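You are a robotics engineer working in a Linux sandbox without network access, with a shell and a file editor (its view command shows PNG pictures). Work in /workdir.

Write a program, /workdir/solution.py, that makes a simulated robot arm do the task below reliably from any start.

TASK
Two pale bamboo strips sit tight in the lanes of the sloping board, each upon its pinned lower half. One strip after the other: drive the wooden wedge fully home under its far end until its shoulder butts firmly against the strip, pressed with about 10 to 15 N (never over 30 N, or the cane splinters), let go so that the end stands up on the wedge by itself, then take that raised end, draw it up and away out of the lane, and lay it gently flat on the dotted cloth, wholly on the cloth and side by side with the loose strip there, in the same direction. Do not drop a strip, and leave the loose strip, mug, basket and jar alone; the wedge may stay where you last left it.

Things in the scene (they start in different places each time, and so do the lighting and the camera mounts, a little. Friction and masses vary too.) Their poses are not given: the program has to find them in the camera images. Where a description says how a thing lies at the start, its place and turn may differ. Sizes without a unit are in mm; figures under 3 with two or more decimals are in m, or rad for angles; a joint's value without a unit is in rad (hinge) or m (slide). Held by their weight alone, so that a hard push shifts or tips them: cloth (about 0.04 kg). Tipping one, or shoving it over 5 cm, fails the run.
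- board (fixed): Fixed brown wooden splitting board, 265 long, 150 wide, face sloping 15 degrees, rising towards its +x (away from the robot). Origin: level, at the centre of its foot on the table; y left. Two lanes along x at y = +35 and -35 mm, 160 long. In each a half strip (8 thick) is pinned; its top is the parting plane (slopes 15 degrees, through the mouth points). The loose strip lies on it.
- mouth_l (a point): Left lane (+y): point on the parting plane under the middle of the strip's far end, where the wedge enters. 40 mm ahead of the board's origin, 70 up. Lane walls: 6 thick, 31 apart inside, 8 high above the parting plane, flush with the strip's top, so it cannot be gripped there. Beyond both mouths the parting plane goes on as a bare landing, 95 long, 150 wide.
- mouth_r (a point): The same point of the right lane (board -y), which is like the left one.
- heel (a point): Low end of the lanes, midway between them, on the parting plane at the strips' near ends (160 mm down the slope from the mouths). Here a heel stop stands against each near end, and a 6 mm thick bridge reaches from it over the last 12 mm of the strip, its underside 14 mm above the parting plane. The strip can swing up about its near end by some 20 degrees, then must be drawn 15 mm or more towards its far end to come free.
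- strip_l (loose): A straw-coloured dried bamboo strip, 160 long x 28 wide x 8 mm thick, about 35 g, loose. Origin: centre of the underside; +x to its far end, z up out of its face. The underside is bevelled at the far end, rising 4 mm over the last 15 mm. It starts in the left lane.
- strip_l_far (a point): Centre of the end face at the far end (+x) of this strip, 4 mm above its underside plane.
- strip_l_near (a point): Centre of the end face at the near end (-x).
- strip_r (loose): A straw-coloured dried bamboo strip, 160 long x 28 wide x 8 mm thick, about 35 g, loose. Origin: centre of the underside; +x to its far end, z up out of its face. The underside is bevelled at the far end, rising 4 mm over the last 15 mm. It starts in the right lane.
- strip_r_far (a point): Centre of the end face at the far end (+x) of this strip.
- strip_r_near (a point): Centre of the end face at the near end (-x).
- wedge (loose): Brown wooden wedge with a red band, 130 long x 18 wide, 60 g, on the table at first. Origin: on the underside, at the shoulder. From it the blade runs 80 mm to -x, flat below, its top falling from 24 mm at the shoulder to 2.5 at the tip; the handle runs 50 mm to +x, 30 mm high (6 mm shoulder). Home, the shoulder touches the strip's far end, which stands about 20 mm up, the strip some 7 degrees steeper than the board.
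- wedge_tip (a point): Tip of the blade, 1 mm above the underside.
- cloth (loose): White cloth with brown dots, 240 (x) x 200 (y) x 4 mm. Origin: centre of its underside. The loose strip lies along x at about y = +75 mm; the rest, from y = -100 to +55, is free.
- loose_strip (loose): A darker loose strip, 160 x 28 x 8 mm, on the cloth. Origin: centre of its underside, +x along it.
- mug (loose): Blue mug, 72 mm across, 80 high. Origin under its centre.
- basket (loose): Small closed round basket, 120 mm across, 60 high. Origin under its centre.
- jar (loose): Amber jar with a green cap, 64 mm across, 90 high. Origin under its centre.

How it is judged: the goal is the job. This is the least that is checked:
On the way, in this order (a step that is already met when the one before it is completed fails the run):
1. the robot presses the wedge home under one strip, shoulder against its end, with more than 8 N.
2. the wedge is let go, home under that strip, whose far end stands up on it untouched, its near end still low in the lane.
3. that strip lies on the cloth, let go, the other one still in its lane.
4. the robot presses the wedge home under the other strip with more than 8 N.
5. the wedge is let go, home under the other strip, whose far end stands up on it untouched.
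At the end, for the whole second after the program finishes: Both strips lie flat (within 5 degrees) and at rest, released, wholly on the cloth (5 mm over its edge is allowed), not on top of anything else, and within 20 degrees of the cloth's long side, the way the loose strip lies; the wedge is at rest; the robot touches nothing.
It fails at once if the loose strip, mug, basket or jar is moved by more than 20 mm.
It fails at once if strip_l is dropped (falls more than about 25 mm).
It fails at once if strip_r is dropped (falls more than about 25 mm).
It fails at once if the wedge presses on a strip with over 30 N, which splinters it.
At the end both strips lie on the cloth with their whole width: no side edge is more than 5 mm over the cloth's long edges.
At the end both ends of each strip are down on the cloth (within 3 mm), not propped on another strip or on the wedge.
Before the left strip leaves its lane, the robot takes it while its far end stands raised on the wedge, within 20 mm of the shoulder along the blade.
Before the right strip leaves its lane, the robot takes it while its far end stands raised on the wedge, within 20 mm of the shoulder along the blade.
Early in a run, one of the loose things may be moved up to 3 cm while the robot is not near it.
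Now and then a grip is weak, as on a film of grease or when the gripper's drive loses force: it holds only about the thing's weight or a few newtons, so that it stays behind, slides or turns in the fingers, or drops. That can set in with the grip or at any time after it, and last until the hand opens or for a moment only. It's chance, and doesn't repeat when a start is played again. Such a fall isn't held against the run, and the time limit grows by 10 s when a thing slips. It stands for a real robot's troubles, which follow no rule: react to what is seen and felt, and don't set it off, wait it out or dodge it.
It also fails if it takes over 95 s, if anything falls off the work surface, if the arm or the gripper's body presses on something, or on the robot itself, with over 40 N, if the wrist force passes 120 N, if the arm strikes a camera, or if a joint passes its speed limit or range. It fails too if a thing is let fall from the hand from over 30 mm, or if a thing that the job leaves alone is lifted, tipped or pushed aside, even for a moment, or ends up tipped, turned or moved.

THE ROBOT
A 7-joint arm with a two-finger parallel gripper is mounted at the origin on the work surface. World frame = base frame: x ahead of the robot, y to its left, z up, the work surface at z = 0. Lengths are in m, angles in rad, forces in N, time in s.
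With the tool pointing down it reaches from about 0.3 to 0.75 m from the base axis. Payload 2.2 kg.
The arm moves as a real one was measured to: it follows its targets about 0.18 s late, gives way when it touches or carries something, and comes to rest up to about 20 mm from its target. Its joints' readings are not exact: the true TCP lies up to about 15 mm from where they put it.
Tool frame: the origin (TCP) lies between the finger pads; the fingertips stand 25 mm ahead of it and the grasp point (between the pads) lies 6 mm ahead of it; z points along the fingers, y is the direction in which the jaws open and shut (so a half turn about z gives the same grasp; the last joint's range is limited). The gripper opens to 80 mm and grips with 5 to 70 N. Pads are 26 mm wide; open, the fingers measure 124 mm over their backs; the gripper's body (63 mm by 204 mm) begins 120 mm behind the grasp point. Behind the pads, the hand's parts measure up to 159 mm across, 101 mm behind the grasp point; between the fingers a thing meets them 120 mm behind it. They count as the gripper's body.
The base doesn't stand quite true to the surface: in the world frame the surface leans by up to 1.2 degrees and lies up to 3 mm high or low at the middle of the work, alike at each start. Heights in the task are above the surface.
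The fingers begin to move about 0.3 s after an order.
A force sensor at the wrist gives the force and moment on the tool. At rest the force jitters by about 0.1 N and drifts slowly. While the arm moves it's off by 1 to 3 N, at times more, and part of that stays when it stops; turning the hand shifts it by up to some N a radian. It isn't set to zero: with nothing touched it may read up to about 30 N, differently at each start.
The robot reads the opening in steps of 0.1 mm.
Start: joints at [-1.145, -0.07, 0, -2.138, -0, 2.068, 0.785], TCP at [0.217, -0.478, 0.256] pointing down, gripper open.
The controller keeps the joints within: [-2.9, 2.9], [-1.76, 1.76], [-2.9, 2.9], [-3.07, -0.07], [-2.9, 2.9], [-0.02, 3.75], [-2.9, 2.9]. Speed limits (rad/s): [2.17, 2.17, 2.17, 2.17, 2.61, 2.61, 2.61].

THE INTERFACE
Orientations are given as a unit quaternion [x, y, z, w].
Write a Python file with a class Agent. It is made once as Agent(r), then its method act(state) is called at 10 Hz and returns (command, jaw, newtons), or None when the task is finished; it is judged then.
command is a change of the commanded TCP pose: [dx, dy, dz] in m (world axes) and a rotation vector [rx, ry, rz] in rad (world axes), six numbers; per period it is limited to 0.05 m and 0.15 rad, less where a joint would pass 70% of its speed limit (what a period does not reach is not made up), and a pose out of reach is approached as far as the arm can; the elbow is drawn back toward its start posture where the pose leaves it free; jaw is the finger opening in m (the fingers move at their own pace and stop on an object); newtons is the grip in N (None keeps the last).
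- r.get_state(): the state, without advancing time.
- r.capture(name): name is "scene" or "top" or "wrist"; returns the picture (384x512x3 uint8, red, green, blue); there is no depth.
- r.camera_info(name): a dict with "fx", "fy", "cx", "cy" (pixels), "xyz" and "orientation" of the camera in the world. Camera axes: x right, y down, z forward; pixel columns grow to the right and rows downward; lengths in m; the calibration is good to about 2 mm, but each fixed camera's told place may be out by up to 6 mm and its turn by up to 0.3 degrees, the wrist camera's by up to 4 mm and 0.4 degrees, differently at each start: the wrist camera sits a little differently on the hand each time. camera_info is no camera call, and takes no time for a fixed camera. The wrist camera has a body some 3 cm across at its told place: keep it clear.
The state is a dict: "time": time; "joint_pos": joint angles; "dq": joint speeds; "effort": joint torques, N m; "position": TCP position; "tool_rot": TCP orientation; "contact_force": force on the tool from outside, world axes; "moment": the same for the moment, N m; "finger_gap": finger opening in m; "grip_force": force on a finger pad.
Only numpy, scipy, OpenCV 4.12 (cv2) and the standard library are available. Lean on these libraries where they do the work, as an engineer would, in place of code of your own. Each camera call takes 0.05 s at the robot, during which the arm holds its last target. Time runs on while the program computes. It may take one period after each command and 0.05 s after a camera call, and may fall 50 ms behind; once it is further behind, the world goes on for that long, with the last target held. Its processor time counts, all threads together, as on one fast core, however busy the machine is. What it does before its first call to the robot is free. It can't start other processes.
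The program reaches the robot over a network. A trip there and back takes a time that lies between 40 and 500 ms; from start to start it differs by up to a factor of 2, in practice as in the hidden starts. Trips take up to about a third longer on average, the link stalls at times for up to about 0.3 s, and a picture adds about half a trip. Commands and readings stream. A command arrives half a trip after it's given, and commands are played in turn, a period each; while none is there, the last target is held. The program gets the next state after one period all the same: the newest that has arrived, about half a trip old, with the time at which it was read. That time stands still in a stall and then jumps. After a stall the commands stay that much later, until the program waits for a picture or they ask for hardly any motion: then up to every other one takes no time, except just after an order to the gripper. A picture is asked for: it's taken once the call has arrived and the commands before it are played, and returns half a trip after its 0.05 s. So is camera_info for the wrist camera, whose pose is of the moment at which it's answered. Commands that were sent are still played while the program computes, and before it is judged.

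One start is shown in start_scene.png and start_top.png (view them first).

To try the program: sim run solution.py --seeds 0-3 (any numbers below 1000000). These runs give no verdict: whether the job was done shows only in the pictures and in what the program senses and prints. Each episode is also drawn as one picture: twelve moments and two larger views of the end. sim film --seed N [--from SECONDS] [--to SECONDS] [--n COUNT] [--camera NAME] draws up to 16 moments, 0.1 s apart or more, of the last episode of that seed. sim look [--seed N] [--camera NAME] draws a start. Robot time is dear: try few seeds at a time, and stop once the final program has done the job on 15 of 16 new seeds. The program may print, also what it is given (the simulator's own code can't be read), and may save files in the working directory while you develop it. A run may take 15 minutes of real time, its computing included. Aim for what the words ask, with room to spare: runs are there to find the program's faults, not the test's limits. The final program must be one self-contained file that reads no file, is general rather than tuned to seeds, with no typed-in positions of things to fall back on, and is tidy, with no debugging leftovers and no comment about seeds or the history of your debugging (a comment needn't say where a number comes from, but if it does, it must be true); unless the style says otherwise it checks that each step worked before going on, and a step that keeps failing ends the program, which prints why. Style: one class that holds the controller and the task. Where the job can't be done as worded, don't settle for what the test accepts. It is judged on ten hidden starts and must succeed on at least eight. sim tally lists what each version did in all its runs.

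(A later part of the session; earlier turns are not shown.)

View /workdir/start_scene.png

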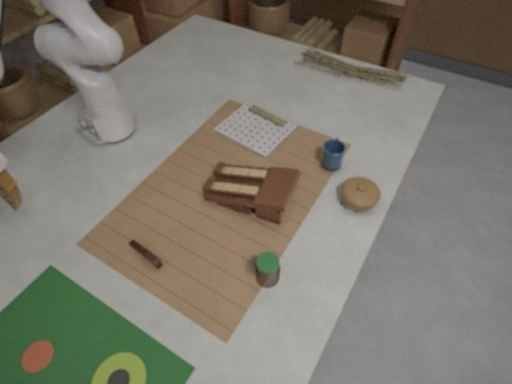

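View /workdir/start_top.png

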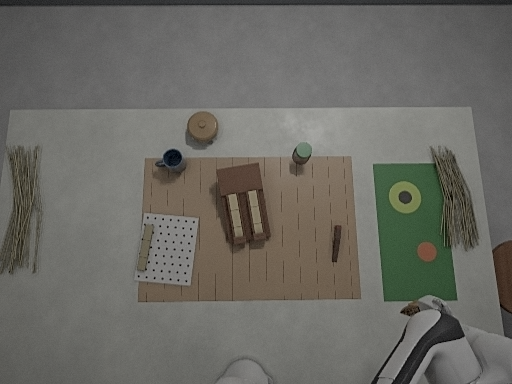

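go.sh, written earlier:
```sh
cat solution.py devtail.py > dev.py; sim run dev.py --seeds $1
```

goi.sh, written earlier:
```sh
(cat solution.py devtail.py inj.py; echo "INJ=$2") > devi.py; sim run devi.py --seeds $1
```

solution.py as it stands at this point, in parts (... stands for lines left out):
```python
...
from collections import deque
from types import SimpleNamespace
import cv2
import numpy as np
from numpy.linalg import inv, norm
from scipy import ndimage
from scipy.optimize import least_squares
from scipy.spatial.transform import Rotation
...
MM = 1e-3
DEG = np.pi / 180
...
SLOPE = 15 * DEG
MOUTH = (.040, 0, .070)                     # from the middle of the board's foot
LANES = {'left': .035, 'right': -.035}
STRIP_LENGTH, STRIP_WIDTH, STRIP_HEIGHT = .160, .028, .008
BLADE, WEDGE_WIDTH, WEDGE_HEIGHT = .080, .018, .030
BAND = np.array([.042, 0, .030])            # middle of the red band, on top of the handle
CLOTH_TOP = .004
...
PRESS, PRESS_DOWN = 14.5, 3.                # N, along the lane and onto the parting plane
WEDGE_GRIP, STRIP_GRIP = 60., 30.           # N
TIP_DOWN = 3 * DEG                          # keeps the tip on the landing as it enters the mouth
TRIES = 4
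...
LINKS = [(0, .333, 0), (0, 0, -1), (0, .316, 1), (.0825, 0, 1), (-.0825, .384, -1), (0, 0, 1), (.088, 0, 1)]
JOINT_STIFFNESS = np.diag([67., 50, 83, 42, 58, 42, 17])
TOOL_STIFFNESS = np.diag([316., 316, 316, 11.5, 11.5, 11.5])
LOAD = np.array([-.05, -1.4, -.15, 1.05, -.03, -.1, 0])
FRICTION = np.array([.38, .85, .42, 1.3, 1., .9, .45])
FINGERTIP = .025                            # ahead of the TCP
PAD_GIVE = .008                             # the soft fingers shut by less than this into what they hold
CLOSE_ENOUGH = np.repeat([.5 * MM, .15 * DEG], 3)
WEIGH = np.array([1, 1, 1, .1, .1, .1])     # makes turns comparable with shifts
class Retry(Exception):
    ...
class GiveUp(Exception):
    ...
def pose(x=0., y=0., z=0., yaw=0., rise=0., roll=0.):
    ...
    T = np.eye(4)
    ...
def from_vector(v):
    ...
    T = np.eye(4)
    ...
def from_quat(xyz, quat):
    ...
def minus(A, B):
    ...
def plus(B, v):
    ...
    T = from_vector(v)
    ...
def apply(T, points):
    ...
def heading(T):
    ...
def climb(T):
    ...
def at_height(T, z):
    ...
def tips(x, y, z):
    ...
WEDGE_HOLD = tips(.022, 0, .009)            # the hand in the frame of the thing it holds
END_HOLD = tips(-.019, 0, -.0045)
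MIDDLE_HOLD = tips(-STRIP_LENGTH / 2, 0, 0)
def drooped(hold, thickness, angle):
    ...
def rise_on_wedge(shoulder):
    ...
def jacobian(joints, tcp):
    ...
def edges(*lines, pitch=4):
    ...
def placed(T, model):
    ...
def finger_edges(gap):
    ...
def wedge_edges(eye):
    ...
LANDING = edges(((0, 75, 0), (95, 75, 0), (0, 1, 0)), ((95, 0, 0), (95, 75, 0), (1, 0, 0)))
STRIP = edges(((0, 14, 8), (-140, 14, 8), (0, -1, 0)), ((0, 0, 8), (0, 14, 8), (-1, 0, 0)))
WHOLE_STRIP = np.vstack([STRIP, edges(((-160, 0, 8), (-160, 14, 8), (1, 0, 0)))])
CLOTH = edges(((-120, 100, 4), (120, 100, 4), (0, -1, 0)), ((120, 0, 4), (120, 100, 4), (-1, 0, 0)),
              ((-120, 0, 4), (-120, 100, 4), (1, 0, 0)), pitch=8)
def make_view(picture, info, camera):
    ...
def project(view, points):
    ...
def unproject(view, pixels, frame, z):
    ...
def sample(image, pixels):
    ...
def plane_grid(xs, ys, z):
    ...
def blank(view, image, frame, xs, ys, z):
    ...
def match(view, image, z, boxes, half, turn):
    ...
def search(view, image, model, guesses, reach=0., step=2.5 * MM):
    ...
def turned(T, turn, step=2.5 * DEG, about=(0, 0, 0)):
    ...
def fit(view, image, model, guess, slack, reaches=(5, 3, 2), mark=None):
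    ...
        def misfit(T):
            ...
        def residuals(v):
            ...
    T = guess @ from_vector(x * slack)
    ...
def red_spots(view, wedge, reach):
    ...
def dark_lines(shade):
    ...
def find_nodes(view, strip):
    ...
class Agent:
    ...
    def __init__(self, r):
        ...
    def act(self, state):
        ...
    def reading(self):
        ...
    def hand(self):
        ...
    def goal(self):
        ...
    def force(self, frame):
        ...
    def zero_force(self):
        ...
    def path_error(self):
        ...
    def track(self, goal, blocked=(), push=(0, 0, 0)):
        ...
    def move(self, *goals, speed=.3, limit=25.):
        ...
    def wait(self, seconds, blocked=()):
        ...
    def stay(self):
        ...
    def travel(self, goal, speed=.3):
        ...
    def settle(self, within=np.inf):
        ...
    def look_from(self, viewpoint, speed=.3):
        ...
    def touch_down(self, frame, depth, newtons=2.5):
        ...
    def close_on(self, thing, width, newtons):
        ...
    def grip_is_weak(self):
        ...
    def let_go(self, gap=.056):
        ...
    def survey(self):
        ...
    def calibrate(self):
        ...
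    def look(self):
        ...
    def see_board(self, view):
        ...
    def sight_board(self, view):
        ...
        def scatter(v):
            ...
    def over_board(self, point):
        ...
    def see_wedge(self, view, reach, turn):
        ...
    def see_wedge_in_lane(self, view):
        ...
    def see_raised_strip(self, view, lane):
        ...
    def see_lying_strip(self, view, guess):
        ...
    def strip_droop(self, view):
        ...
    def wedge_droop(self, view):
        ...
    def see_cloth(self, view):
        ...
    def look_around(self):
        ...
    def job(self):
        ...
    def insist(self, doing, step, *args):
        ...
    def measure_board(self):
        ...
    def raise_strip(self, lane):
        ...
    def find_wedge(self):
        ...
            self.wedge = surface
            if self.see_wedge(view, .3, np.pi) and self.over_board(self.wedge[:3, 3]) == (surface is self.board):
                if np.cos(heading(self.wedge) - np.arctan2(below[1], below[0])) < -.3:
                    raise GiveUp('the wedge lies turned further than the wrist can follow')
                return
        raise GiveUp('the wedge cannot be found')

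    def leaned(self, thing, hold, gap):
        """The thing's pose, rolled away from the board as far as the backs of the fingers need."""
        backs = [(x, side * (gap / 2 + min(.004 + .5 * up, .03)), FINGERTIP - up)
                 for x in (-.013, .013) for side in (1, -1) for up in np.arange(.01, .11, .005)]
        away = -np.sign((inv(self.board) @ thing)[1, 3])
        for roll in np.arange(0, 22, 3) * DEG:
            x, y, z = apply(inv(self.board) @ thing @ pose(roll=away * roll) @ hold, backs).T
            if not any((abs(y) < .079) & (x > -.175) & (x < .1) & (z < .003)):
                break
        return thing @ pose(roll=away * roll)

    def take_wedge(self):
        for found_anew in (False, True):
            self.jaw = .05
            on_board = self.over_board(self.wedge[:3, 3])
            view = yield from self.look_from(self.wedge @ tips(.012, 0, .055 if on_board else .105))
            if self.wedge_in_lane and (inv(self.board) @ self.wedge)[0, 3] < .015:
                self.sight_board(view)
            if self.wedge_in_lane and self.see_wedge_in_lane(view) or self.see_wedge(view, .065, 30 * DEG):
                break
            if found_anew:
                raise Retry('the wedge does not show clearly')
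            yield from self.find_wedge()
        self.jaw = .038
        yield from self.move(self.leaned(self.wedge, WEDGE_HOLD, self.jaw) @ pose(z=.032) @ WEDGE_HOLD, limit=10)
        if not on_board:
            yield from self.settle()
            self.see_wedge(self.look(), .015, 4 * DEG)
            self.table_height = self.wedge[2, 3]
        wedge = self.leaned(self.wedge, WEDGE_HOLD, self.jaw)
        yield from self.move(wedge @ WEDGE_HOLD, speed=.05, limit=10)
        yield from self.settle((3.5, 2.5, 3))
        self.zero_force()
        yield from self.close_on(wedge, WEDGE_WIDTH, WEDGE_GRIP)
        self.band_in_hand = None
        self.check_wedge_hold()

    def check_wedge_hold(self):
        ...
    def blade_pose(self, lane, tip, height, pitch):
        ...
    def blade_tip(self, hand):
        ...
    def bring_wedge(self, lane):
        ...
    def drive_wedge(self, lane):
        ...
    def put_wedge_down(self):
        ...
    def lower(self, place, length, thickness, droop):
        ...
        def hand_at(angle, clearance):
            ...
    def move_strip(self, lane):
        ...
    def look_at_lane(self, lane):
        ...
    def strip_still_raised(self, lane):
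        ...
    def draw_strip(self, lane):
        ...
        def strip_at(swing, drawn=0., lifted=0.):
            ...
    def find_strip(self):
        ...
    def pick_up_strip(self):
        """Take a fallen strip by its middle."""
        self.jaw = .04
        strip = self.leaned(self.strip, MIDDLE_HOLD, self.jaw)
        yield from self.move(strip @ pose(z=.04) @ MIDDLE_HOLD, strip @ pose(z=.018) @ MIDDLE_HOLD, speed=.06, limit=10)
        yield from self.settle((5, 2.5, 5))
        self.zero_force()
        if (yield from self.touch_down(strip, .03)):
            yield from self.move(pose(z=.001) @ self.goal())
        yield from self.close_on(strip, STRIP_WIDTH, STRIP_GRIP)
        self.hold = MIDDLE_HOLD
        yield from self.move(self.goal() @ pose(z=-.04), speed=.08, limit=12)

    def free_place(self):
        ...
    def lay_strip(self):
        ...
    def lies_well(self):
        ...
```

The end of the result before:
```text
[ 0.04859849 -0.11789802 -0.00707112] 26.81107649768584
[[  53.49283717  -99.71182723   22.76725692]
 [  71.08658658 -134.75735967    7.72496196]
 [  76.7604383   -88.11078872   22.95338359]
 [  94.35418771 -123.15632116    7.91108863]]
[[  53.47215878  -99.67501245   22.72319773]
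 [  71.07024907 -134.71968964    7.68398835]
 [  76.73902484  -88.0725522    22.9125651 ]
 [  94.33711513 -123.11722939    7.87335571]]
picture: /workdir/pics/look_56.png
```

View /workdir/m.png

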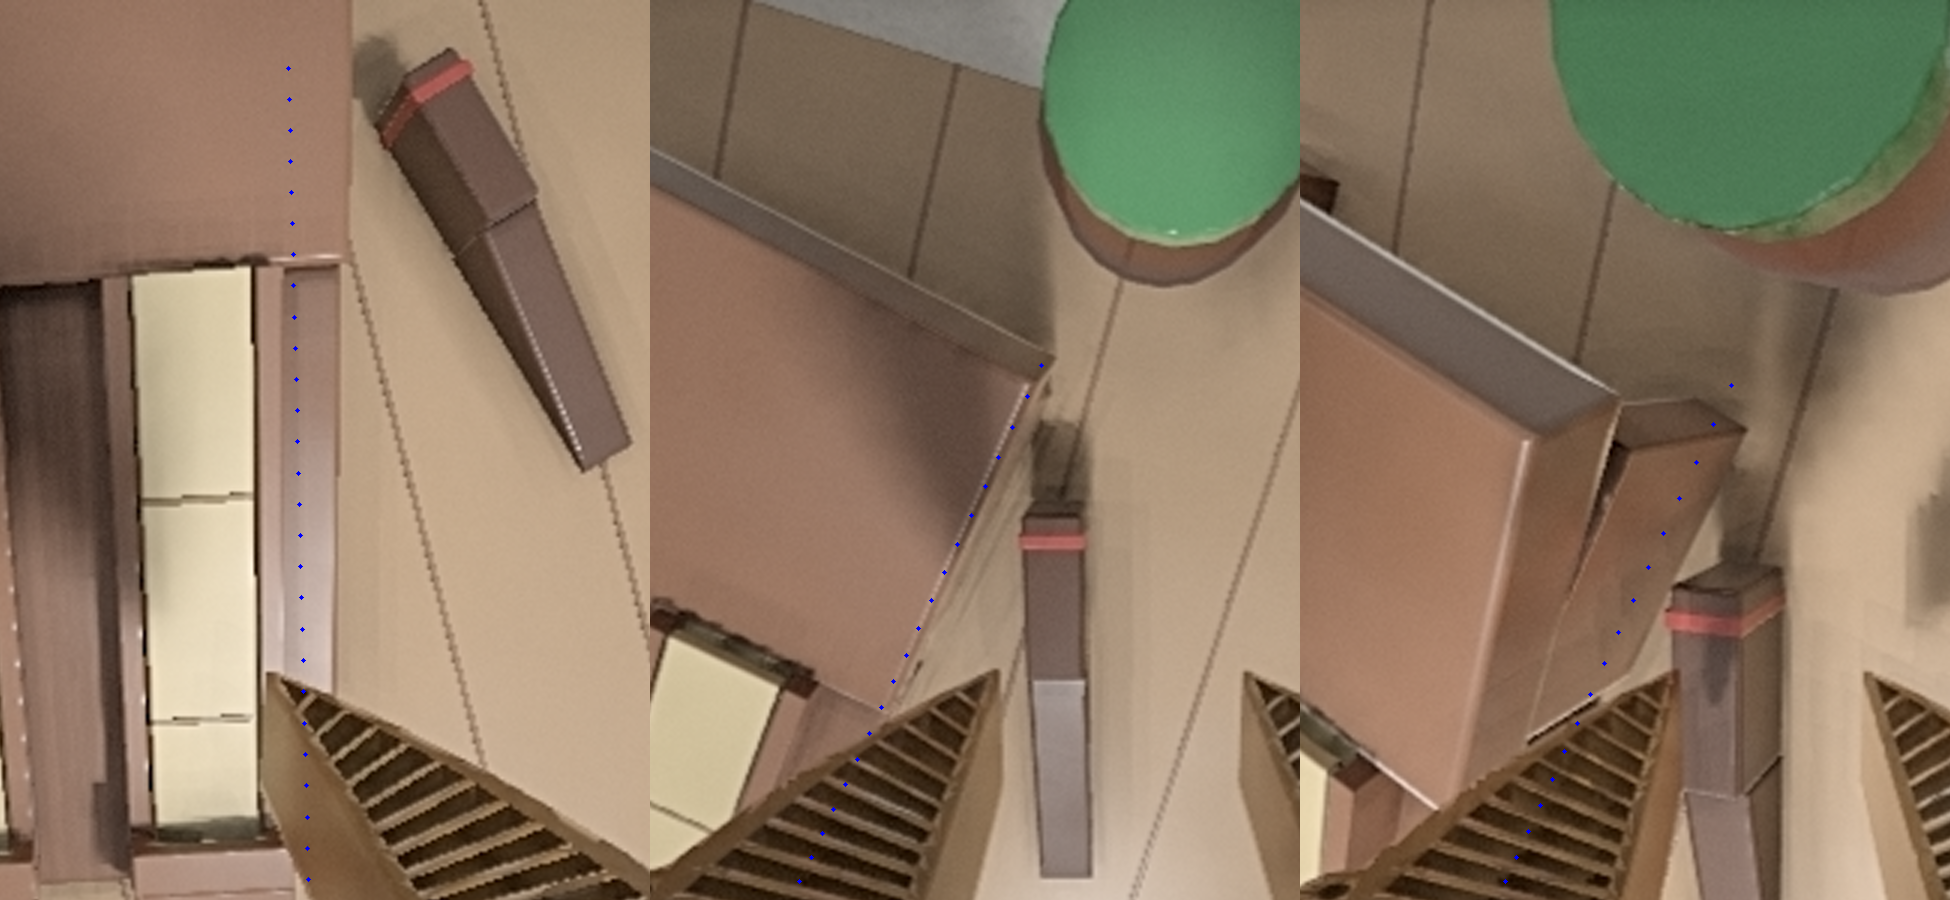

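```bash
cd /workdir && cat c2.py; python3 c2.py 221081 406143 307633; python3 b9.py 221081 406143 307633; python3 show.py 221081 l 21 34; python3 show.py 221081 p 9 10 11 12; sim film --seed 12 --from 24 --to 33 --n 16 --camera scene
```

View /workdir/m.png

```text
import pickle,glob,sys
from solution import *
np.set_printoptions(precision=1,suppress=True,linewidth=250,sign=' ')
for f in sys.argv[1:]:
    L=pickle.load(open(f'd/r_{f}.pkl','rb'))['log'];o=[]
    for l in L:
        if 'lay_strip' in l['n'] and l['n'][-1] in('touch_down','let_go'): o.append((apply(inv(l['cloth'])@l['hand'],(0,0,.025))[2]*1e3,(l['st']['contact_force']-l['tare'])[2]))
        elif o: o=np.array(o);print(f,o[::2,0],o[::2,1]);o=[]
    w=[(round(l['st']['time'],1),l['n'][-2:],round(l['st']['grip_force'])) for k,l in zip(L,L[1:]) if k['st']['grip_force']>25 and l['st']['grip_force']<.6*k['st']['grip_force'] and 'let_go' not in l['n']+k['n']];print('   weak',w) if w else 0
221081 [ 16.7  13.5   6.3   5.1   4.2   4.3   5.6] [ 0.3  0.2  1.1  1.8  5.1  4.6 -0.6]
221081 [ 16.8   9.5   6.4   4.7   4.6   5.6] [-0.3 -0.   1.3  4.   4.5  0.5]
406143 [ 15.2   7.5   4.    4.    4.6] [-0.4  0.3  2.8  3.   0.5]
406143 [ 15.8   8.    4.4   3.8   4.1] [ 0.7  0.5  2.3  4.4  3.2]
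307633 [ 16.8   8.5   4.4   4.2   4.    4.9] [ 0.   0.2  1.5  3.   4.4 -0. ]
307633 [ 16.9   8.7   4.5   4.5   4.9] [-0.2 -0.3  2.9  2.9  0.7]
221081 48 [-1.5 -1.4 -1.3 -1.2 -0.2  1.1  1.   0.8  0.5 -0.2  0.   0.5  1.5  2.3  1.6  0.8  0.8] end [-85.8  35.9  -5.6  13.8  -0.6   4.2] F 13.8
221081 48 [-0.7 -0.7 -0.6 -0.5  0.1  0.5  0.1 -0.6 -0.7 -0.2  0.2  0.5  0.1 -0.3 -0.1 -0.   0. ] end [-82.1 -34.5   0.2  13.9  -1.1   4.6] F 13.9
406143 52 [-0.7 -0.7 -0.6 -0.5 -0.4  0.6  1.8  2.2  1.9  1.4  0.9  0.6  0.4  0.4  0.6 -0.2 -0.9] end [-84.8  35.1  -2.7  13.7  -0.8   4.6] F 13.7
406143 46 [-0.8 -0.8 -0.8 -0.7 -0.6 -0.3  0.1  0.2  0.   0.   0.   0.   0.1  0.2  0.  -0.2 -0.2] end [-82.2 -35.   -1.9  13.6  -0.8   4.5] F 13.6
307633 51 [-0.7 -0.6 -0.6 -0.6 -0.6 -0.7 -0.8 -0.8 -0.8 -0.3 -0.5 -0.8 -1.  -0.8 -0.3  0.7  1.1] end [-81.2  35.7  -7.5  13.5   1.4   4.8] F 13.5
307633 46 [ 1.1  1.   0.9  0.9  0.9 -1.3 -2.7 -2.4 -1.3 -0.4 -0.5 -0.5 -1.4 -1.7 -1.  -0.5 -0.5] end [-81.6 -36.   -1.   13.3   0.8   4.5] F 13.3
21.1 raise_strip/let_go         [ 17.4  37.2   5.2] [ 1.3  0.3  0.7  0.1 -0.2 -0.0] [ 0.6  0.5  0.2] 23.4 0
21.2 look_at_lane/move          [ 17.4  37.2   5.2] [ 1.3  0.3 -2.5  0.1 -0.2 -0.0] [ 0.5  0.4  0.1] 33.0 0
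21.3 look_at_lane/move          [ 17.4  37.2   5.2] [  1.3   0.3 -11.0   0.1  -0.2  -0.0] [ 0.3  0.3 -0.2] 43.0 0
21.4 look_at_lane/move          [ 17.4  37.2   5.2] [  4.5   0.4 -20.3   0.1  -0.3   0.0] [ 0.4  0.5  0.1] 52.8 0
21.5 look_at_lane/move          [ 17.2  37.0   5.6] [ 15.8   0.8 -25.0   0.1  -0.4   0.2] [ 0.4  0.5 -0.6] 55.7 0
21.6 look_at_lane/move          [ 17.3  36.3   8.4] [ 26.4   0.8 -26.8   0.1  -0.5   0.3] [-0.4 -0.1 -0.8] 56.0 0
21.7 look_at_lane/move          [ 17.7  35.8  15.2] [ 34.5   0.7 -23.5   0.0  -0.6   0.4] [ 0.6 -0.8  0.3] 56.0 0
21.8 look_at_lane/move          [ 15.0  36.9  23.1] [ 34.6   1.8 -16.9   0.2  -0.9   0.6] [ 0.3  0.2  1.3] 56.0 0
21.9 settle/wait                [  6.1  37.7  29.1] [ 25.7   2.6 -10.9   0.3  -0.8   0.6] [ 0.6  0.6  0.2] 56.0 0
22.0 settle/wait                [-4.4 37.4 33.6] [15.3  2.3 -6.4  0.3 -0.7  0.5] [-0.5  1.4  1.4] 56.0 0
22.1 settle/wait                [-12.3  36.4  37.0] [ 7.5  1.3 -3.0  0.3 -0.5  0.4] [-0.4  0.5  0.3] 56.0 0
22.2 look_at_lane/settle        [-16.4  35.3  39.0] [ 3.4  0.2 -1.0  0.3 -0.5  0.4] [-0.4 -0.1  0.8] 56.0 0
22.3 look_at_lane/settle        [-18.0  34.9  39.8] [ 1.8 -0.3 -0.2  0.3 -0.5  0.4] [-0.3  0.3  0.2] 56.0 0
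22.6 draw_strip/move            [-17.6  33.3  39.9] [ 1.4 -0.4  0.3  0.3 -0.2  0.3] [-0.1  0.2  0.1] 56.0 0
22.7 draw_strip/move            [-17.6  33.3  39.9] [ 1.6 -0.6  2.3  0.3  0.4  0.3] [-0.1  0.4 -0.1] 56.0 0
22.8 draw_strip/move            [-17.6  33.3  39.9] [ 1.7 -0.8  5.1  0.2  1.3  0.3] [-0.0  0.4  0.0] 56.0 0
22.9 draw_strip/move            [-18.0  33.1  39.7] [ 1.6 -1.2  8.3  0.1  2.4  0.2] [ 0.2  0.3  0.2] 56.0 0
23.0 draw_strip/move            [-18.7  32.8  39.1] [ 1.1 -1.7 11.5 -0.0  3.4  0.1] [ 0.4  0.0  0.3] 55.7 0
23.1 draw_strip/move            [-18.9  33.2  37.8] [ 0.8 -1.4 14.0 -0.2  3.9  0.1] [-0.2  0.2  0.6] 47.6 0
23.2 draw_strip/move            [-19.0  34.7  35.5] [ 0.5 -0.2 15.2 -0.3  3.9  0.2] [-0.3  0.2  0.7] 44.5 0
23.3 draw_strip/move            [-19.2  35.8  32.2] [ 0.1  0.8 14.7 -0.3  3.6  0.3] [ 0.1  0.5  0.8] 44.0 0
23.4 draw_strip/move            [-19.1  35.8  28.2] [-0.3  0.7 12.5 -0.4  3.0  0.3] [-0.3  0.5  0.3] 44.0 0
23.5 draw_strip/move            [-18.8  34.8  23.8] [-0.5 -0.4  8.8 -0.4  2.0  0.3] [ 0.0  0.2  0.0] 44.0 0
23.6 settle/wait                [-18.6  33.6  20.5] [-0.6 -1.6  5.5 -0.4  1.1  0.3] [ 0.0  0.3 -0.0] 44.0 0
23.7 settle/wait                [-18.5  32.3  17.7] [-0.8 -2.9  2.6 -0.4  0.5  0.3] [ 0.1  0.1 -0.2] 44.0 0
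23.8 settle/wait                [-18.5  31.5  15.8] [-1.0 -3.8  0.7 -0.3  0.1  0.2] [-0.0  0.1 -0.2] 44.0 0
23.9 draw_strip/settle          [-18.6  31.9  15.4] [-1.1 -3.4  0.3 -0.2  0.1  0.2] [ 0.3  0.5 -0.0] 44.0 0
24.0 draw_strip/settle          [-18.7  32.8  15.5] [-1.2 -2.5  0.4 -0.2  0.1  0.3] [ 0.0  0.4 -0.1] 44.0 0
24.1 draw_strip/close_on        [-18.8  33.4  15.6] [-1.3 -2.0  0.5 -0.2  0.0  0.4] [ 0.1  0.3 -0.3] 44.0 0
24.2 draw_strip/close_on        [-18.9  33.7  15.6] [-1.4 -1.6  0.5 -0.2  0.0  0.4] [-0.0  0.4 -0.2] 44.0 0
24.3 draw_strip/close_on        [-18.9  34.1  15.6] [-1.5 -1.3  0.5 -0.1  0.0  0.4] [-0.1  0.3  0.2] 44.0 0
24.4 draw_strip/close_on        [-19.0  34.4  15.6] [-1.5 -0.9  0.6 -0.1  0.0  0.4] [ 0.1  0.4  0.1] 44.0 0
24.5 draw_strip/close_on        [-19.1  34.7  15.7] [-1.6 -0.7  0.6 -0.1  0.0  0.4] [ 0.3  0.2  0.0] 43.6 0
24.6 draw_strip/close_on        [-19.2  34.9  15.7] [-1.7 -0.5  0.6 -0.1  0.0  0.4] [ 0.3  0.1  0.1] 36.3 0
24.7 draw_strip/move            [-19.0  35.4  15.8] [-1.3  0.0  0.4 -0.0  0.1  0.4] [ 0.5  0.1  0.6] 25.4 30
24.8 draw_strip/move            [-18.9  35.3  15.8] [-0.9 -0.1 -0.5 -0.0  0.5  0.3] [-0.0  0.4  0.5] 25.4 30
24.9 draw_strip/move            [-18.9  35.2  15.8] [-0.2 -0.2 -1.9 -0.0  1.0  0.3] [ 0.1  0.3  0.4] 25.4 30
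25.0 draw_strip/move            [-18.9  35.2  15.9] [ 0.7 -0.2 -3.7 -0.0  1.7  0.1] [ 0.1  0.2  0.2] 25.4 30
25.1 draw_strip/move            [-18.7  35.5  16.0] [ 1.7  0.1 -5.6 -0.1  2.4  0.0] [-0.3  0.1  0.2] 25.4 30
25.2 draw_strip/move            [-18.2  35.9  16.4] [ 3.1  0.6 -7.5 -0.2  2.8  0.0] [-0.5  0.2 -0.0] 25.4 30
25.3 draw_strip/move            [-17.6  36.2  16.9] [ 1.6  0.9 -8.9 -0.3  2.7  0.0] [-0.8 -0.0  0.4] 25.4 30
25.4 draw_strip/move            [-17.6  36.4  17.9] [-4.0  1.1 -9.1 -0.3  1.9  0.1] [-0.8  0.3  0.6] 25.4 30
25.5 draw_strip/move            [-17.9  36.6  19.8] [-9.7  1.2 -8.3 -0.3  1.0  0.1] [-1.1  0.5  1.7] 25.4 30
25.6 draw_strip/move            [-17.3  36.0  22.1] [-13.5   0.6  -6.9  -0.3   0.5   0.1] [-0.9  0.7  1.4] 25.4 30
25.7 draw_strip/move            [-14.7  35.9  23.6] [-14.4   0.5  -6.2  -0.2   0.3  -0.1] [-1.2  0.7  1.0] 25.4 30
25.8 draw_strip/move            [-10.2  35.2  25.3] [-12.2  -0.1  -4.9  -0.2   0.2  -0.2] [-0.6  0.5  0.3] 25.4 30
25.9 draw_strip/move            [-5.1 34.5 27.4] [-8.0 -0.9 -3.0 -0.2 -0.0 -0.2] [-0.2  0.8  0.2] 25.4 30
26.0 draw_strip/move            [-1.0 34.3 29.2] [-4.3 -1.1 -4.4 -0.3 -0.3 -0.2] [ 0.1  0.4  0.2] 25.4 30
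26.1 draw_strip/move            [  1.7  34.6  30.4] [ -2.5  -0.7 -10.7  -0.3  -0.9  -0.2] [ 0.5  0.2 -0.2] 25.4 30
26.2 draw_strip/move            [  2.9  35.2  31.1] [ -2.4  -0.1 -19.0  -0.3  -1.4  -0.2] [ 0.6 -0.1  0.3] 25.4 30
26.3 draw_strip/move            [  3.2  36.3  31.5] [ -2.9   0.8 -26.1  -0.1  -1.7  -0.2] [-0.3  0.2 -0.1] 25.4 30
26.4 draw_strip/move            [  4.1  36.7  34.3] [ -2.1   1.3 -26.5  -0.1  -1.4  -0.3] [-0.5  0.3 -1.1] 25.4 30
26.5 draw_strip/wait            [  5.4  36.7  39.8] [ -0.6   1.3 -20.9  -0.1  -0.9  -0.4] [-0.2  0.4 -0.5] 25.4 30
26.6 draw_strip/wait            [  7.0  36.6  48.4] [  1.2   1.2 -12.3  -0.2  -0.5  -0.3] [ 0.5  0.4  0.8] 25.4 30
26.7 draw_strip/wait            [  8.5  36.8  57.2] [ 2.8  1.5 -3.5 -0.2 -0.3 -0.2] [ 0.5  0.8  1.2] 25.4 30
27.0 travel/move                [  77.5 -229.4  134.4] [ 1.4  1.3 -1.0 -0.1 -0.3 -0.2] [-0.1  0.4 -0.2] 25.4 30
27.1 travel/move                [  76.7 -230.5  133.4] [ 2.1 -9.8 -5.8 -0.1 -1.1 -0.1] [-0.2  0.3 -0.2] 25.4 30
27.2 travel/move                [  76.6 -231.1  133.1] [  4.1 -25.7 -11.9  -0.1  -2.6   0.1] [-0.0  0.6 -0.1] 25.4 30
27.3 travel/move                [  76.0 -230.1  133.4] [  6.3 -44.5 -19.1   0.1  -4.3   0.3] [ 0.2 -0.3 -0.8] 25.4 30
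27.4 travel/move                [  74.9 -226.1  134.9] [  8.8 -64.6 -19.2   0.0  -6.0   0.5] [-0.0 -0.4 -0.7] 25.4 30
27.5 travel/move                [  73.5 -216.7  139.2] [ 11.5 -81.9 -14.5  -0.1  -7.4   0.5] [ 0.5 -0.3 -0.7] 25.4 30
27.6 travel/move                [  70.3 -201.3  146.3] [ 12.9 -94.3  -6.8  -0.2  -8.6   0.6] [-0.2 -0.6 -0.5] 25.4 30
27.7 travel/move                [  64.5 -180.6  154.1] [  11.8 -101.4    1.6   -0.3   -9.4    0.8] [-0.4 -0.1  0.3] 25.4 30
27.8 travel/move                [  57.8 -155.9  158.9] [   9.7 -103.5    7.0   -0.3   -9.7    1.2] [-0.8  0.2  0.6] 25.4 30
27.9 travel/move                [  51.0 -128.7  160.4] [   7.5 -100.8    9.0   -0.1   -9.5    1.3] [-1.0 -0.9  0.1] 25.4 30
27.9 travel/move                [  46.0 -105.8  159.8] [  6.3 -98.9   8.9   0.1  -9.3   1.3] [-1.2 -0.5  0.5] 25.4 30
28.1 travel/move                [ 39.8 -74.0 158.0] [  3.7 -83.6   7.5   0.1  -7.8   1.1] [-0.5 -0.0 -0.8] 25.4 30
28.2 travel/move                [ 35.4 -48.4 156.3] [  1.9 -68.6   6.1   0.0  -6.4   1.0] [-0.2  0.3  0.2] 25.4 30
28.3 travel/move                [ 32.0 -26.0 154.6] [ -0.1 -50.0   4.5  -0.1  -4.7   0.8] [-0.0  0.5  0.6] 25.4 30
28.4 settle/wait                [ 29.4  -7.1 153.1] [ -1.8 -31.0   3.1  -0.2  -2.9   0.5] [-0.1  0.5  0.6] 25.4 30
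28.5 settle/wait                [  28.1    7.6  151.8] [ -2.5 -16.3   1.8  -0.2  -1.5   0.4] [-0.4  0.8  0.8] 25.4 30
28.6 settle/wait                [  28.5   16.9  150.4] [-1.8 -7.0  0.4 -0.3 -0.8  0.3] [ 0.0  0.6  0.3] 25.4 30
28.7 look_from/settle           [  29.9   20.7  149.2] [-0.3 -3.1 -0.8 -0.3 -0.4  0.3] [-0.0  0.8 -0.0] 25.4 30
28.8 look_from/settle           [  31.1   21.7  148.9] [ 1.0 -2.2 -1.1 -0.3 -0.3  0.2] [ 0.3  0.3  0.0] 25.4 30
29.0 lower/move                 [  35.2   20.4  150.2] [ 1.1 -2.2  2.3 -0.2 -0.2  0.0] [-0.0  0.3  0.3] 25.4 30
29.2 lower/move                 [  35.3   20.3  150.2] [ 0.0 -2.4  9.1 -0.2  0.1 -0.1] [-0.2  0.5  0.2] 25.4 30
29.3 lower/move                 [  35.3   20.3  150.1] [-1.9 -2.4 19.3 -0.2  0.4 -0.2] [ 0.2  0.4  0.2] 25.4 30
29.4 lower/move                 [  35.3   20.7  149.1] [-4.3 -2.2 31.2 -0.3  0.8 -0.2] [-0.1  0.4  0.7] 25.4 30
29.5 lower/move                 [  35.1   21.7  145.4] [-7.2 -1.4 42.2 -0.3  1.0 -0.3] [-0.3  0.6  1.3] 25.4 30
29.6 lower/move                 [  35.2   23.2  136.8] [-10.1  -0.1  49.1  -0.2   1.3  -0.2] [-0.0 -0.1  0.2] 25.4 30
29.7 lower/move                 [  36.2   24.0  126.1] [-12.0   0.5  54.0  -0.0   1.5  -0.3] [-0.5  0.3  0.1] 25.4 30
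29.8 lower/move                 [  38.5   24.1  113.1] [-12.5   0.4  55.6   0.0   1.7  -0.4] [-0.3  0.3  0.9] 25.4 30
29.9 lower/move                 [ 41.9  23.6  95.8] [-11.7  -0.2  51.3   0.0   1.6  -0.4] [ 0.3 -0.5  0.3] 25.4 30
30.0 lower/move                 [ 45.3  23.2  78.0] [-10.3  -0.8  43.7   0.0   1.5  -0.2] [ 0.5  1.1 -0.7] 25.4 30
30.1 lower/move                 [ 46.3  23.1  72.6] [-10.7  -0.9  45.1   0.0   1.6  -0.2] [ 0.0  0.3 -0.4] 25.4 30
30.2 lower/move                 [ 50.4  23.0  49.0] [-7.3 -1.0 24.0 -0.0  1.0  0.1] [-0.3  0.5 -1.0] 25.4 30
30.3 settle/wait                [ 52.6  23.1  35.9] [-5.3 -0.9 10.9 -0.0  0.6  0.2] [ 0.0 -0.3 -0.9] 25.4 30
30.4 settle/wait                [ 53.8  23.1  27.6] [-4.2 -0.9  2.6 -0.0  0.4  0.3] [ 0.0 -0.3 -0.7] 25.4 30
30.5 settle/wait                [ 54.3  23.1  22.1] [-3.7 -0.9 -2.9 -0.0  0.4  0.3] [-0.4  0.3 -0.5] 25.4 30
30.6 lower/settle               [ 54.6  22.8  20.6] [-3.4 -1.2 -4.4 -0.0  0.3  0.3] [-0.3 -0.0 -0.4] 25.4 30
30.7 lower/move                 [ 55.0  22.7  20.7] [-3.1 -1.3 -3.1  0.0  0.3  0.2] [ 0.0  0.0  0.0] 25.4 30
30.8 lower/move                 [ 55.3  22.6  20.7] [-3.0 -1.4  0.1  0.0  0.3  0.2] [ 0.1  0.2 -0.3] 25.4 30
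30.9 lower/move                 [ 55.5  22.4  20.7] [-3.1 -1.6  4.2  0.0  0.2  0.2] [-0.0 -0.0 -0.2] 25.4 30
31.0 lower/move                 [ 55.8  22.1  20.7] [-3.1 -1.9  8.3  0.0  0.2  0.2] [ 0.1  0.3 -0.4] 25.4 30
31.1 lower/move                 [ 56.2  21.7  20.7] [-2.9 -2.3 11.4 -0.0  0.2  0.1] [ 0.0  0.2 -0.0] 25.4 30
31.2 lower/move                 [ 56.7  21.3  19.7] [-2.6 -2.7 11.7 -0.0  0.1  0.1] [ 0.7  0.1 -0.0] 25.4 30
31.3 lower/touch_down           [ 57.0  21.1  16.7] [-2.3 -2.8 10.2 -0.1  0.1  0.2] [ 0.5 -0.0  0.3] 25.4 30
31.4 lower/touch_down           [ 57.3  21.3  13.5] [-2.2 -2.6  8.4 -0.2  0.1  0.2] [ 0.4 -0.1  0.2] 25.4 30
31.4 lower/touch_down           [ 57.3  21.3  13.5] [-2.3 -2.6  9.9 -0.2  0.1  0.2] [ 0.4 -0.1  0.2] 25.4 30
31.6 lower/touch_down           [ 57.7  21.6   7.0] [-1.9 -2.3  5.0 -0.3  0.1  0.2] [-0.0 -0.4  0.6] 25.4 30
31.7 lower/touch_down           [ 57.8  21.6   6.3] [-1.9 -2.3  5.8 -0.3  0.2  0.2] [-0.3 -0.5  1.2] 25.4 30
31.8 lower/touch_down           [ 57.8  21.6   5.9] [-2.1 -2.3  6.8 -0.3  0.2  0.2] [ 0.1 -0.5  1.3] 25.4 30
31.9 lower/touch_down           [ 57.8  21.6   5.1] [-2.1 -2.3  7.6 -0.3  0.2  0.2] [ 0.1 -0.6  1.8] 25.4 30
32.0 lay_strip/let_go           [ 57.9  21.7   4.3] [-1.6 -2.2 -0.1 -0.3  0.2  0.2] [-1.0 -0.9  4.8] 25.4 32
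32.1 lay_strip/let_go           [ 57.9  21.7   4.2] [-1.6 -2.2 -0.2 -0.3  0.2  0.2] [-1.1 -0.8  5.1] 25.4 32
32.2 lay_strip/let_go           [ 57.9  21.6   4.1] [-1.6 -2.2 -0.3 -0.3  0.2  0.2] [-1.2 -1.1  6.2] 25.4 32
32.3 lay_strip/let_go           [ 58.1  21.9   4.3] [-1.4 -2.0 -0.1 -0.3  0.2  0.2] [-2.1 -2.1  4.7] 25.4 32
32.4 lay_strip/let_go           [ 58.7  22.5   4.9] [-0.8 -1.4  0.6 -0.3  0.1  0.2] [-0.7 -1.0  1.9] 25.4 30
32.5 lay_strip/let_go           [ 59.4  23.0   5.6] [-0.2 -0.9  1.2 -0.2  0.0  0.1] [ 0.3 -0.1 -0.6] 27.7 1
32.6 lay_strip/move             [ 59.9  23.2   5.7] [ 0.3 -0.8 -2.2 -0.2 -0.1  0.1] [ 0.6  0.2 -0.4] 32.4 0
32.6 lay_strip/move             [ 59.9  23.2   5.7] [  0.2  -0.9 -11.5  -0.2  -0.1   0.1] [ 0.6  0.2 -0.4] 32.4 0
32.8 lay_strip/move             [ 61.0  23.1   6.0] [  1.2  -1.2 -23.9  -0.1  -0.2  -0.0] [ 0.6 -0.3 -0.1] 43.9 0
32.9 lay_strip/move             [ 61.2  23.3   6.2] [  6.2  -0.9 -36.1  -0.0  -1.3  -0.0] [ 0.1 -0.3 -0.7] 44.0 0
33.0 lay_strip/move             [ 62.2  24.4   8.0] [ 13.7   0.2 -45.1   0.0  -2.8  -0.0] [ 0.1 -0.4 -0.4] 44.0 0
33.1 lay_strip/move             [ 62.5  24.5  13.0] [ 18.8   0.5 -48.0   0.0  -3.9  -0.0] [ 0.5 -0.1 -1.1] 44.0 0
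33.2 lay_strip/move             [ 61.8  23.9  22.4] [ 20.0  -0.1 -41.7  -0.1  -4.2  -0.2] [ 0.5 -0.2 -0.3] 44.0 0
33.3 settle/wait                [ 58.1  22.4  34.9] [ 16.6  -1.5 -29.1  -0.2  -3.4  -0.4] [ 0.5  0.2 -0.6] 44.0 0
33.4 settle/wait                [ 52.3  20.7  48.1] [ 11.3  -3.2 -15.9  -0.4  -2.3  -0.5] [ 0.1 -0.3  0.8] 44.0 0
33.5 settle/wait                [ 46.8  19.8  59.3] [ 6.2 -4.0 -4.7 -0.4 -1.3 -0.5] [ 0.1 -0.2  0.2] 44.0 0
33.6 lay_strip/settle           [ 43.7  19.8  65.8] [ 3.3 -4.0  1.8 -0.5 -0.9 -0.5] [ 0.1 -0.2  0.0] 44.0 0
33.7 lay_strip/settle           [ 42.5  20.1  68.0] [ 2.2 -3.7  4.0 -0.5 -0.8 -0.4] [ 0.6  0.3  0.0] 44.0 0
9 22.6 see_board 0.91 [ 575.3   50.4   77.9] [ -7.3 -15.1   0.7]
9 22.6 see_raised_strip 0.96 [ 428.4  104.1   37.5] [ -7.0 -23.0   0.7]
11 29.0 see_cloth 1.00 [ 533.4  330.2    8.1] [-9.1 -0.3  0.6]
12 34.0 see_lying_strip 0.74 [ 614.4  340.6   12.8] [-9.8 -0.3  0.6]
picture: /workdir/pics/part_1_12.png
```

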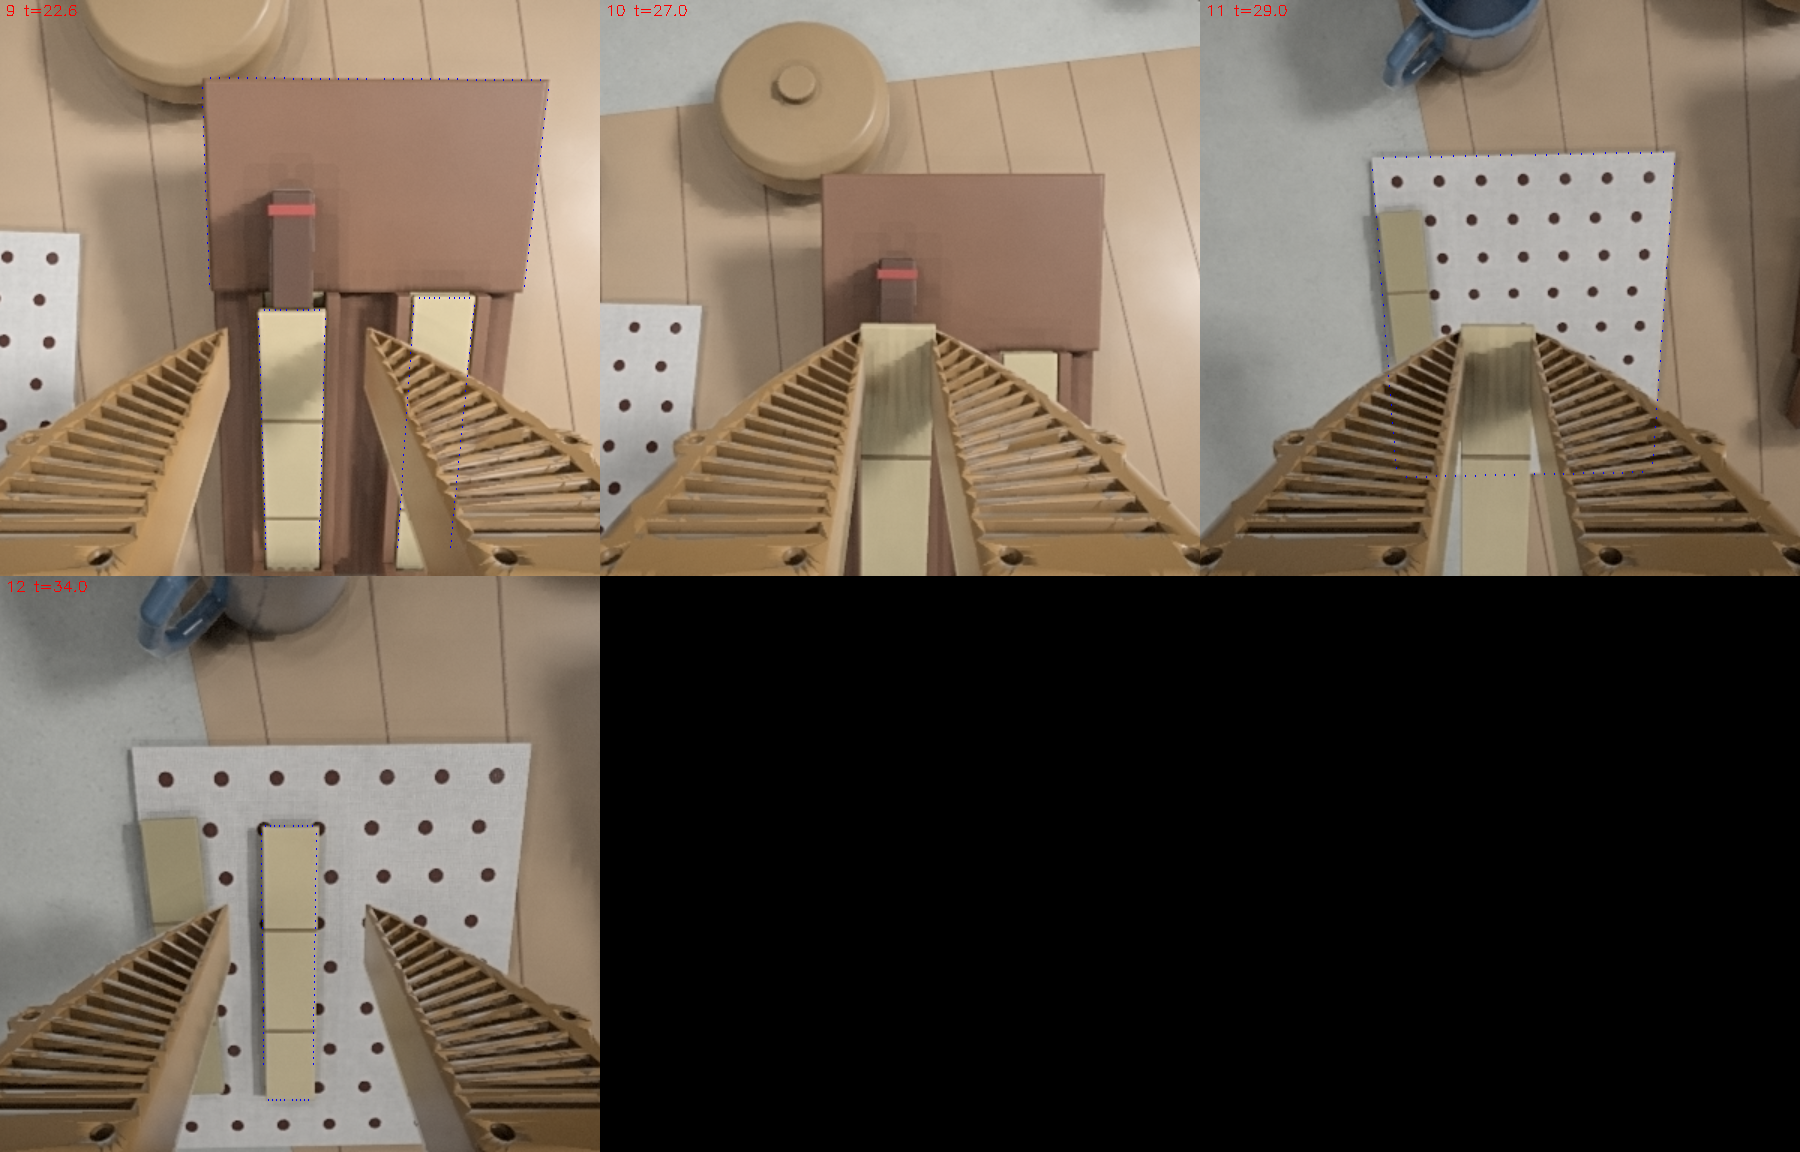

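```bash
cd /workdir && cat > e20.py <<'E'
from ed import *
cut("    def leaned(self","    def take_wedge",'''    def leaned(self, thing, hold, gap, width=WEDGE_WIDTH, height=WEDGE_HEIGHT):
        """The thing's pose, rolled about its middle away from the board as far as the fingers' backs need."""
        backs = [(x, side * (gap / 2 + min(.004 + .5 * up, .03)), FINGERTIP - up)
                 for x in (-.013, .013) for side in (1, -1) for up in np.arange(.01, .11, .005)]
        away = -np.sign((inv(self.board) @ thing)[1, 3])
        for roll in np.arange(0, 25, 3) * DEG:
            middle = (height * np.cos(roll) + width * np.sin(roll)) / 2
            rolled = thing @ pose(z=middle, roll=away * roll) @ pose(z=-height / 2)
            x, y, z = apply(inv(self.board) @ rolled @ hold, backs).T
            if not any((abs(y) < .079) & (x > -.175) & (x < .1) & (z < .003)):
                break
        return rolled

''')
rep("yield from self.move(self.leaned(self.wedge, WEDGE_HOLD, self.jaw) @ pose(z=.032) @ WEDGE_HOLD, limit=10)",
"""above = pose(*.032 * self.wedge[:3, 2])
        yield from self.move(above @ self.leaned(self.wedge, WEDGE_HOLD, self.jaw) @ WEDGE_HOLD, limit=10)""")
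rep("self.leaned(self.strip, MIDDLE_HOLD, self.jaw)","self.leaned(self.strip, MIDDLE_HOLD, self.jaw, STRIP_WIDTH, STRIP_HEIGHT)")
save()
E
cat ed.py; python3 e20.py; grep -n -A18 "def leaned" solution.py; sh go.sh 11
```

```text
s=open('solution.py').read()
def rep(a,b):
    global s
    assert a in s,a
    s=s.replace(a,b)
def cut(a,b,n):
    global s
    i=s.index(a);j=s.index(b,i);s=s[:i]+n+s[j:]
def save(): open('solution.py','w').write(s)
727:    def leaned(self, thing, hold, gap, width=WEDGE_WIDTH, height=WEDGE_HEIGHT):
728-        """The thing's pose, rolled about its middle away from the board as far as the fingers' backs need."""
729-        backs = [(x, side * (gap / 2 + min(.004 + .5 * up, .03)), FINGERTIP - up)
730-                 for x in (-.013, .013) for side in (1, -1) for up in np.arange(.01, .11, .005)]
731-        away = -np.sign((inv(self.board) @ thing)[1, 3])
732-        for roll in np.arange(0, 25, 3) * DEG:
733-            middle = (height * np.cos(roll) + width * np.sin(roll)) / 2
734-            rolled = thing @ pose(z=middle, roll=away * roll) @ pose(z=-height / 2)
735-            x, y, z = apply(inv(self.board) @ rolled @ hold, backs).T
736-            if not any((abs(y) < .079) & (x > -.175) & (x < .1) & (z < .003)):
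737-                break
738-        return rolled
739-
740-    def take_wedge(self):
741-        for found_anew in (False, True):
742-            self.jaw = .05
743-            on_board = self.over_board(self.wedge[:3, 3])
744-            view = yield from self.look_from(self.wedge @ tips(.012, 0, .055 if on_board else .105))
745-            if self.wedge_in_lane and (inv(self.board) @ self.wedge)[0, 3] < .015:
seed 11: ran (67.5 s, 0.35 s of it while the program computed)
  peaks (forces smoothed over 0.04 s; joint_speed as a share of its limit): {'wrist_N': 14.48, 'joint_speed': 0.43}
  printed:
    wd 0.0 wd -0.0 wd 0.5 sd -1 sd 0 laid 37s [-77.9  82.1 -77.6  82.4] [ 9.8  7.6 37.8 35.6] [4.1 4.1 4.1 4.1]
    wd 0.0 wd -0.1 wd 0.1 sd 0 sd 0 laid 66s [-78.1  81.9 -77.9  82.1] [-45.9 -46.9 -17.9 -18.9] [4.1 4.1 4.1 4.1]
    Both strips lie on the cloth.
    d/r_122335.pkl twist [ 0.3 -0.4  2.6]
seed 11 drawn, picture: /workdir/pics/film_31_11.png
1 run
```

```bash
cd /workdir && python3 show.py 122335 l 9 13; cat inj.py; sh goi.sh 18 "[('lay_strip',8)]"
```

```text
9.2 take_wedge/move            [  22.3 -109.8  -38.7] [ 1.5 -2.8  0.3 -0.6  0.0  0.1] [-4.7  1.3 -1.7] 38.0 0
9.3 take_wedge/move            [  22.4 -109.4  -38.7] [ 3.3 -2.4  5.0 -0.5 -0.0  0.3] [-4.7  1.6 -1.8] 38.0 0
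9.3 take_wedge/move            [  22.5 -109.2  -38.6] [ 5.7 -2.2 11.3 -0.5 -0.0  0.4] [-4.6  1.6 -1.8] 38.0 0
9.5 take_wedge/move            [  22.1 -108.3  -39.3] [ 7.8 -1.3 17.6 -0.3  0.0  0.5] [-4.7  1.8 -1.2] 38.0 0
9.6 take_wedge/move            [  20.9 -107.4  -41.9] [ 9.0 -0.4 21.4 -0.2  0.1  0.6] [-4.7  1.7 -1.7] 38.0 0
9.7 take_wedge/move            [  18.7 -107.4  -47.4] [ 8.5 -0.3 20.4 -0.2  0.1  0.5] [-4.0  1.8 -1.6] 38.0 0
9.8 take_wedge/move            [  16.2 -107.7  -54.3] [ 6.6 -0.6 15.4 -0.3  0.1  0.4] [-4.8  2.2 -1.6] 38.0 0
9.9 settle/wait                [  13.4 -108.0  -61.7] [ 3.8 -0.9  8.0 -0.3  0.1  0.2] [-5.0  1.6 -1.1] 38.0 0
9.9 settle/wait                [  11.1 -108.2  -67.5] [ 1.4 -1.1  2.1 -0.3  0.1  0.1] [-5.3  1.4 -1.6] 38.0 0
10.1 settle/wait                [   9.2 -108.2  -71.8] [-0.4 -1.2 -2.2 -0.4  0.2  0.0] [-4.8  1.8 -1.9] 38.0 0
10.2 take_wedge/settle          [   8.8 -108.2  -72.8] [-0.8 -1.2 -3.2 -0.4  0.2 -0.0] [-4.4  2.0 -0.3] 38.0 1
10.3 take_wedge/close_on        [   8.8 -108.2  -72.8] [-0.8 -1.2 -3.1 -0.4  0.2 -0.0] [ 0.0  0.0  0.0] 38.0 0
10.3 take_wedge/close_on        [   8.8 -108.2  -72.8] [-0.8 -1.2 -3.1 -0.4  0.2 -0.0] [-0.0  0.1 -0.1] 38.0 0
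10.4 take_wedge/close_on        [   8.8 -108.2  -72.8] [-0.8 -1.2 -3.1 -0.4  0.2 -0.0] [-0.2  0.1 -0.4] 38.0 0
10.6 take_wedge/close_on        [   8.8 -108.2  -72.8] [-0.8 -1.2 -3.1 -0.4  0.2 -0.0] [-0.0  0.0 -0.4] 38.0 0
10.7 take_wedge/close_on        [   8.9 -108.3  -72.8] [-0.8 -1.2 -3.2 -0.4  0.2 -0.0] [-0.3 -0.0 -1.0] 36.8 0
10.8 take_wedge/close_on        [   9.2 -108.1  -72.8] [-0.5 -1.0 -3.1 -0.3  0.2 -0.1] [-0.2  0.6  0.9] 28.8 1
11.0 bring_wedge/move           [  14.0 -112.6  -65.8] [ 2.9 -4.4  1.6 -0.5 -0.5 -0.3] [ 0.3 -1.0 -1.6] 16.1 58
11.1 bring_wedge/move           [  11.5 -111.5  -67.3] [-2.4 -0.8 -5.8 -0.4 -0.2 -0.2] [-1.0 -0.3 -2.4] 16.1 58
11.2 bring_wedge/move           [  11.1 -111.2  -67.6] [ -6.2   2.4 -13.0  -0.4  -0.2  -0.2] [ 0.2 -1.1 -0.1] 16.1 58
11.3 bring_wedge/move           [  11.0 -111.1  -66.6] [ -9.1   5.0 -17.9  -0.3  -0.1  -0.2] [-0.5 -0.1 -2.9] 16.1 58
11.4 bring_wedge/move           [  11.6 -111.2  -62.4] [ -9.6   6.0 -16.2  -0.2   0.1  -0.1] [-1.4 -0.2 -2.7] 16.1 58
11.5 bring_wedge/wait           [  14.2 -112.2  -55.6] [-6.9  5.0 -9.4  0.0  0.1  0.1] [-0.5  0.1 -2.3] 16.1 58
11.8 travel/move                [  21.3 -116.7  -42.7] [-0.0  0.4  3.0  0.1 -0.1  0.3] [-0.1 -0.5 -1.6] 16.1 58
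11.9 travel/move                [  22.2 -117.5  -42.9] [ 0.4 -0.3  1.3  0.1 -0.2  0.3] [-0.7 -0.1 -1.7] 16.1 58
12.0 travel/move                [  22.0 -117.6  -44.4] [-0.5 -0.4 -2.7  0.1 -0.2  0.2] [-0.5 -0.4 -2.0] 16.1 58
12.1 travel/move                [  21.6 -117.5  -45.0] [-1.9 -0.3 -6.8  0.1 -0.1  0.2] [-0.7 -0.0 -2.2] 16.1 58
12.2 travel/move                [  22.4 -117.9  -44.5] [ -2.3  -0.6 -10.6   0.1  -0.2   0.2] [-0.5 -0.2 -1.8] 16.1 58
12.2 travel/move                [  23.6 -118.3  -43.1] [ -2.6  -1.0 -14.3   0.0  -0.3   0.2] [-0.6 -0.3 -2.2] 16.1 58
12.4 travel/move                [  24.8 -118.8  -40.5] [ -3.0  -1.4 -17.7   0.0  -0.4   0.3] [-0.7 -0.4 -2.0] 16.1 58
12.5 travel/move                [  26.0 -119.2  -37.4] [ -3.7  -1.7 -21.2   0.0  -0.4   0.3] [-0.8  0.2 -2.2] 16.1 58
12.6 travel/move                [  27.2 -119.5  -33.1] [ -4.4  -1.9 -24.2   0.0  -0.4   0.3] [-1.0 -0.5 -2.2] 16.1 58
12.7 travel/move                [  28.8 -119.8  -27.6] [ -5.1  -2.1 -26.7   0.0  -0.4   0.3] [-1.3 -0.1 -2.9] 16.1 58
12.8 travel/move                [  30.5 -120.1  -21.1] [ -5.7  -2.4 -28.7  -0.0  -0.4   0.3] [-0.9 -0.2 -2.6] 16.1 58
12.9 travel/move                [  32.3 -120.5  -13.7] [ -6.4  -2.6 -30.4  -0.0  -0.4   0.3] [-0.9  0.1 -2.2] 16.1 58
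13.0 travel/move                [  34.2 -120.9   -5.7] [ -7.1  -2.9 -31.9  -0.1  -0.3   0.3] [-0.6 -0.2 -2.3] 16.1 58

_B2=Agent
class Agent(_B2):
    cnt=None
    def act(s,st):
        c=super().act(st)
        if s.cnt is None: s.cnt=[0]*len(INJ)
        if c is None: return c
        for k,(name,n) in enumerate(INJ):
            if name in _D['log'][-1]['n'] or s.cnt[k]>=n: s.cnt[k]+=1
            if n<=s.cnt[k]<n+3:
                if s.cnt[k]==n: print('INJECT',name,st['time'])
                return c[0],(.022 if 'wedge' in name else .032),c[2]
        return c
seed 18: ran (61.65 s, 0.41 s of it while the program computed)
  peaks (forces smoothed over 0.04 s; joint_speed as a share of its limit): {'wrist_N': 14.58, 'joint_speed': 0.32}
  printed:
    wd 0.0 wd 0.1 wd -0.1 sd -5 INJECT lay_strip 28.3583
    30 s, moving the left strip: it slipped out of the fingers
    laid 34s [-73.6  86.3 -72.3  87.5] [-16.1 -23.1  11.9   4.8] [ 0.5 -0.2  0.4 -0.3]
    wd 0.0 wd -0.2 wd 0.1 sd -4 sd -3 laid 60s [-79.5  80.5 -79.1  80.8] [-75.1 -77.3 -47.1 -49.3] [4.1 4.  4.1 4. ]
    Both strips lie on the cloth.
    d/r_090557.pkl twist [ 0.2 -0.6  2.4]
seed 18 drawn, picture: /workdir/pics/film_32_18.png
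1 run
```

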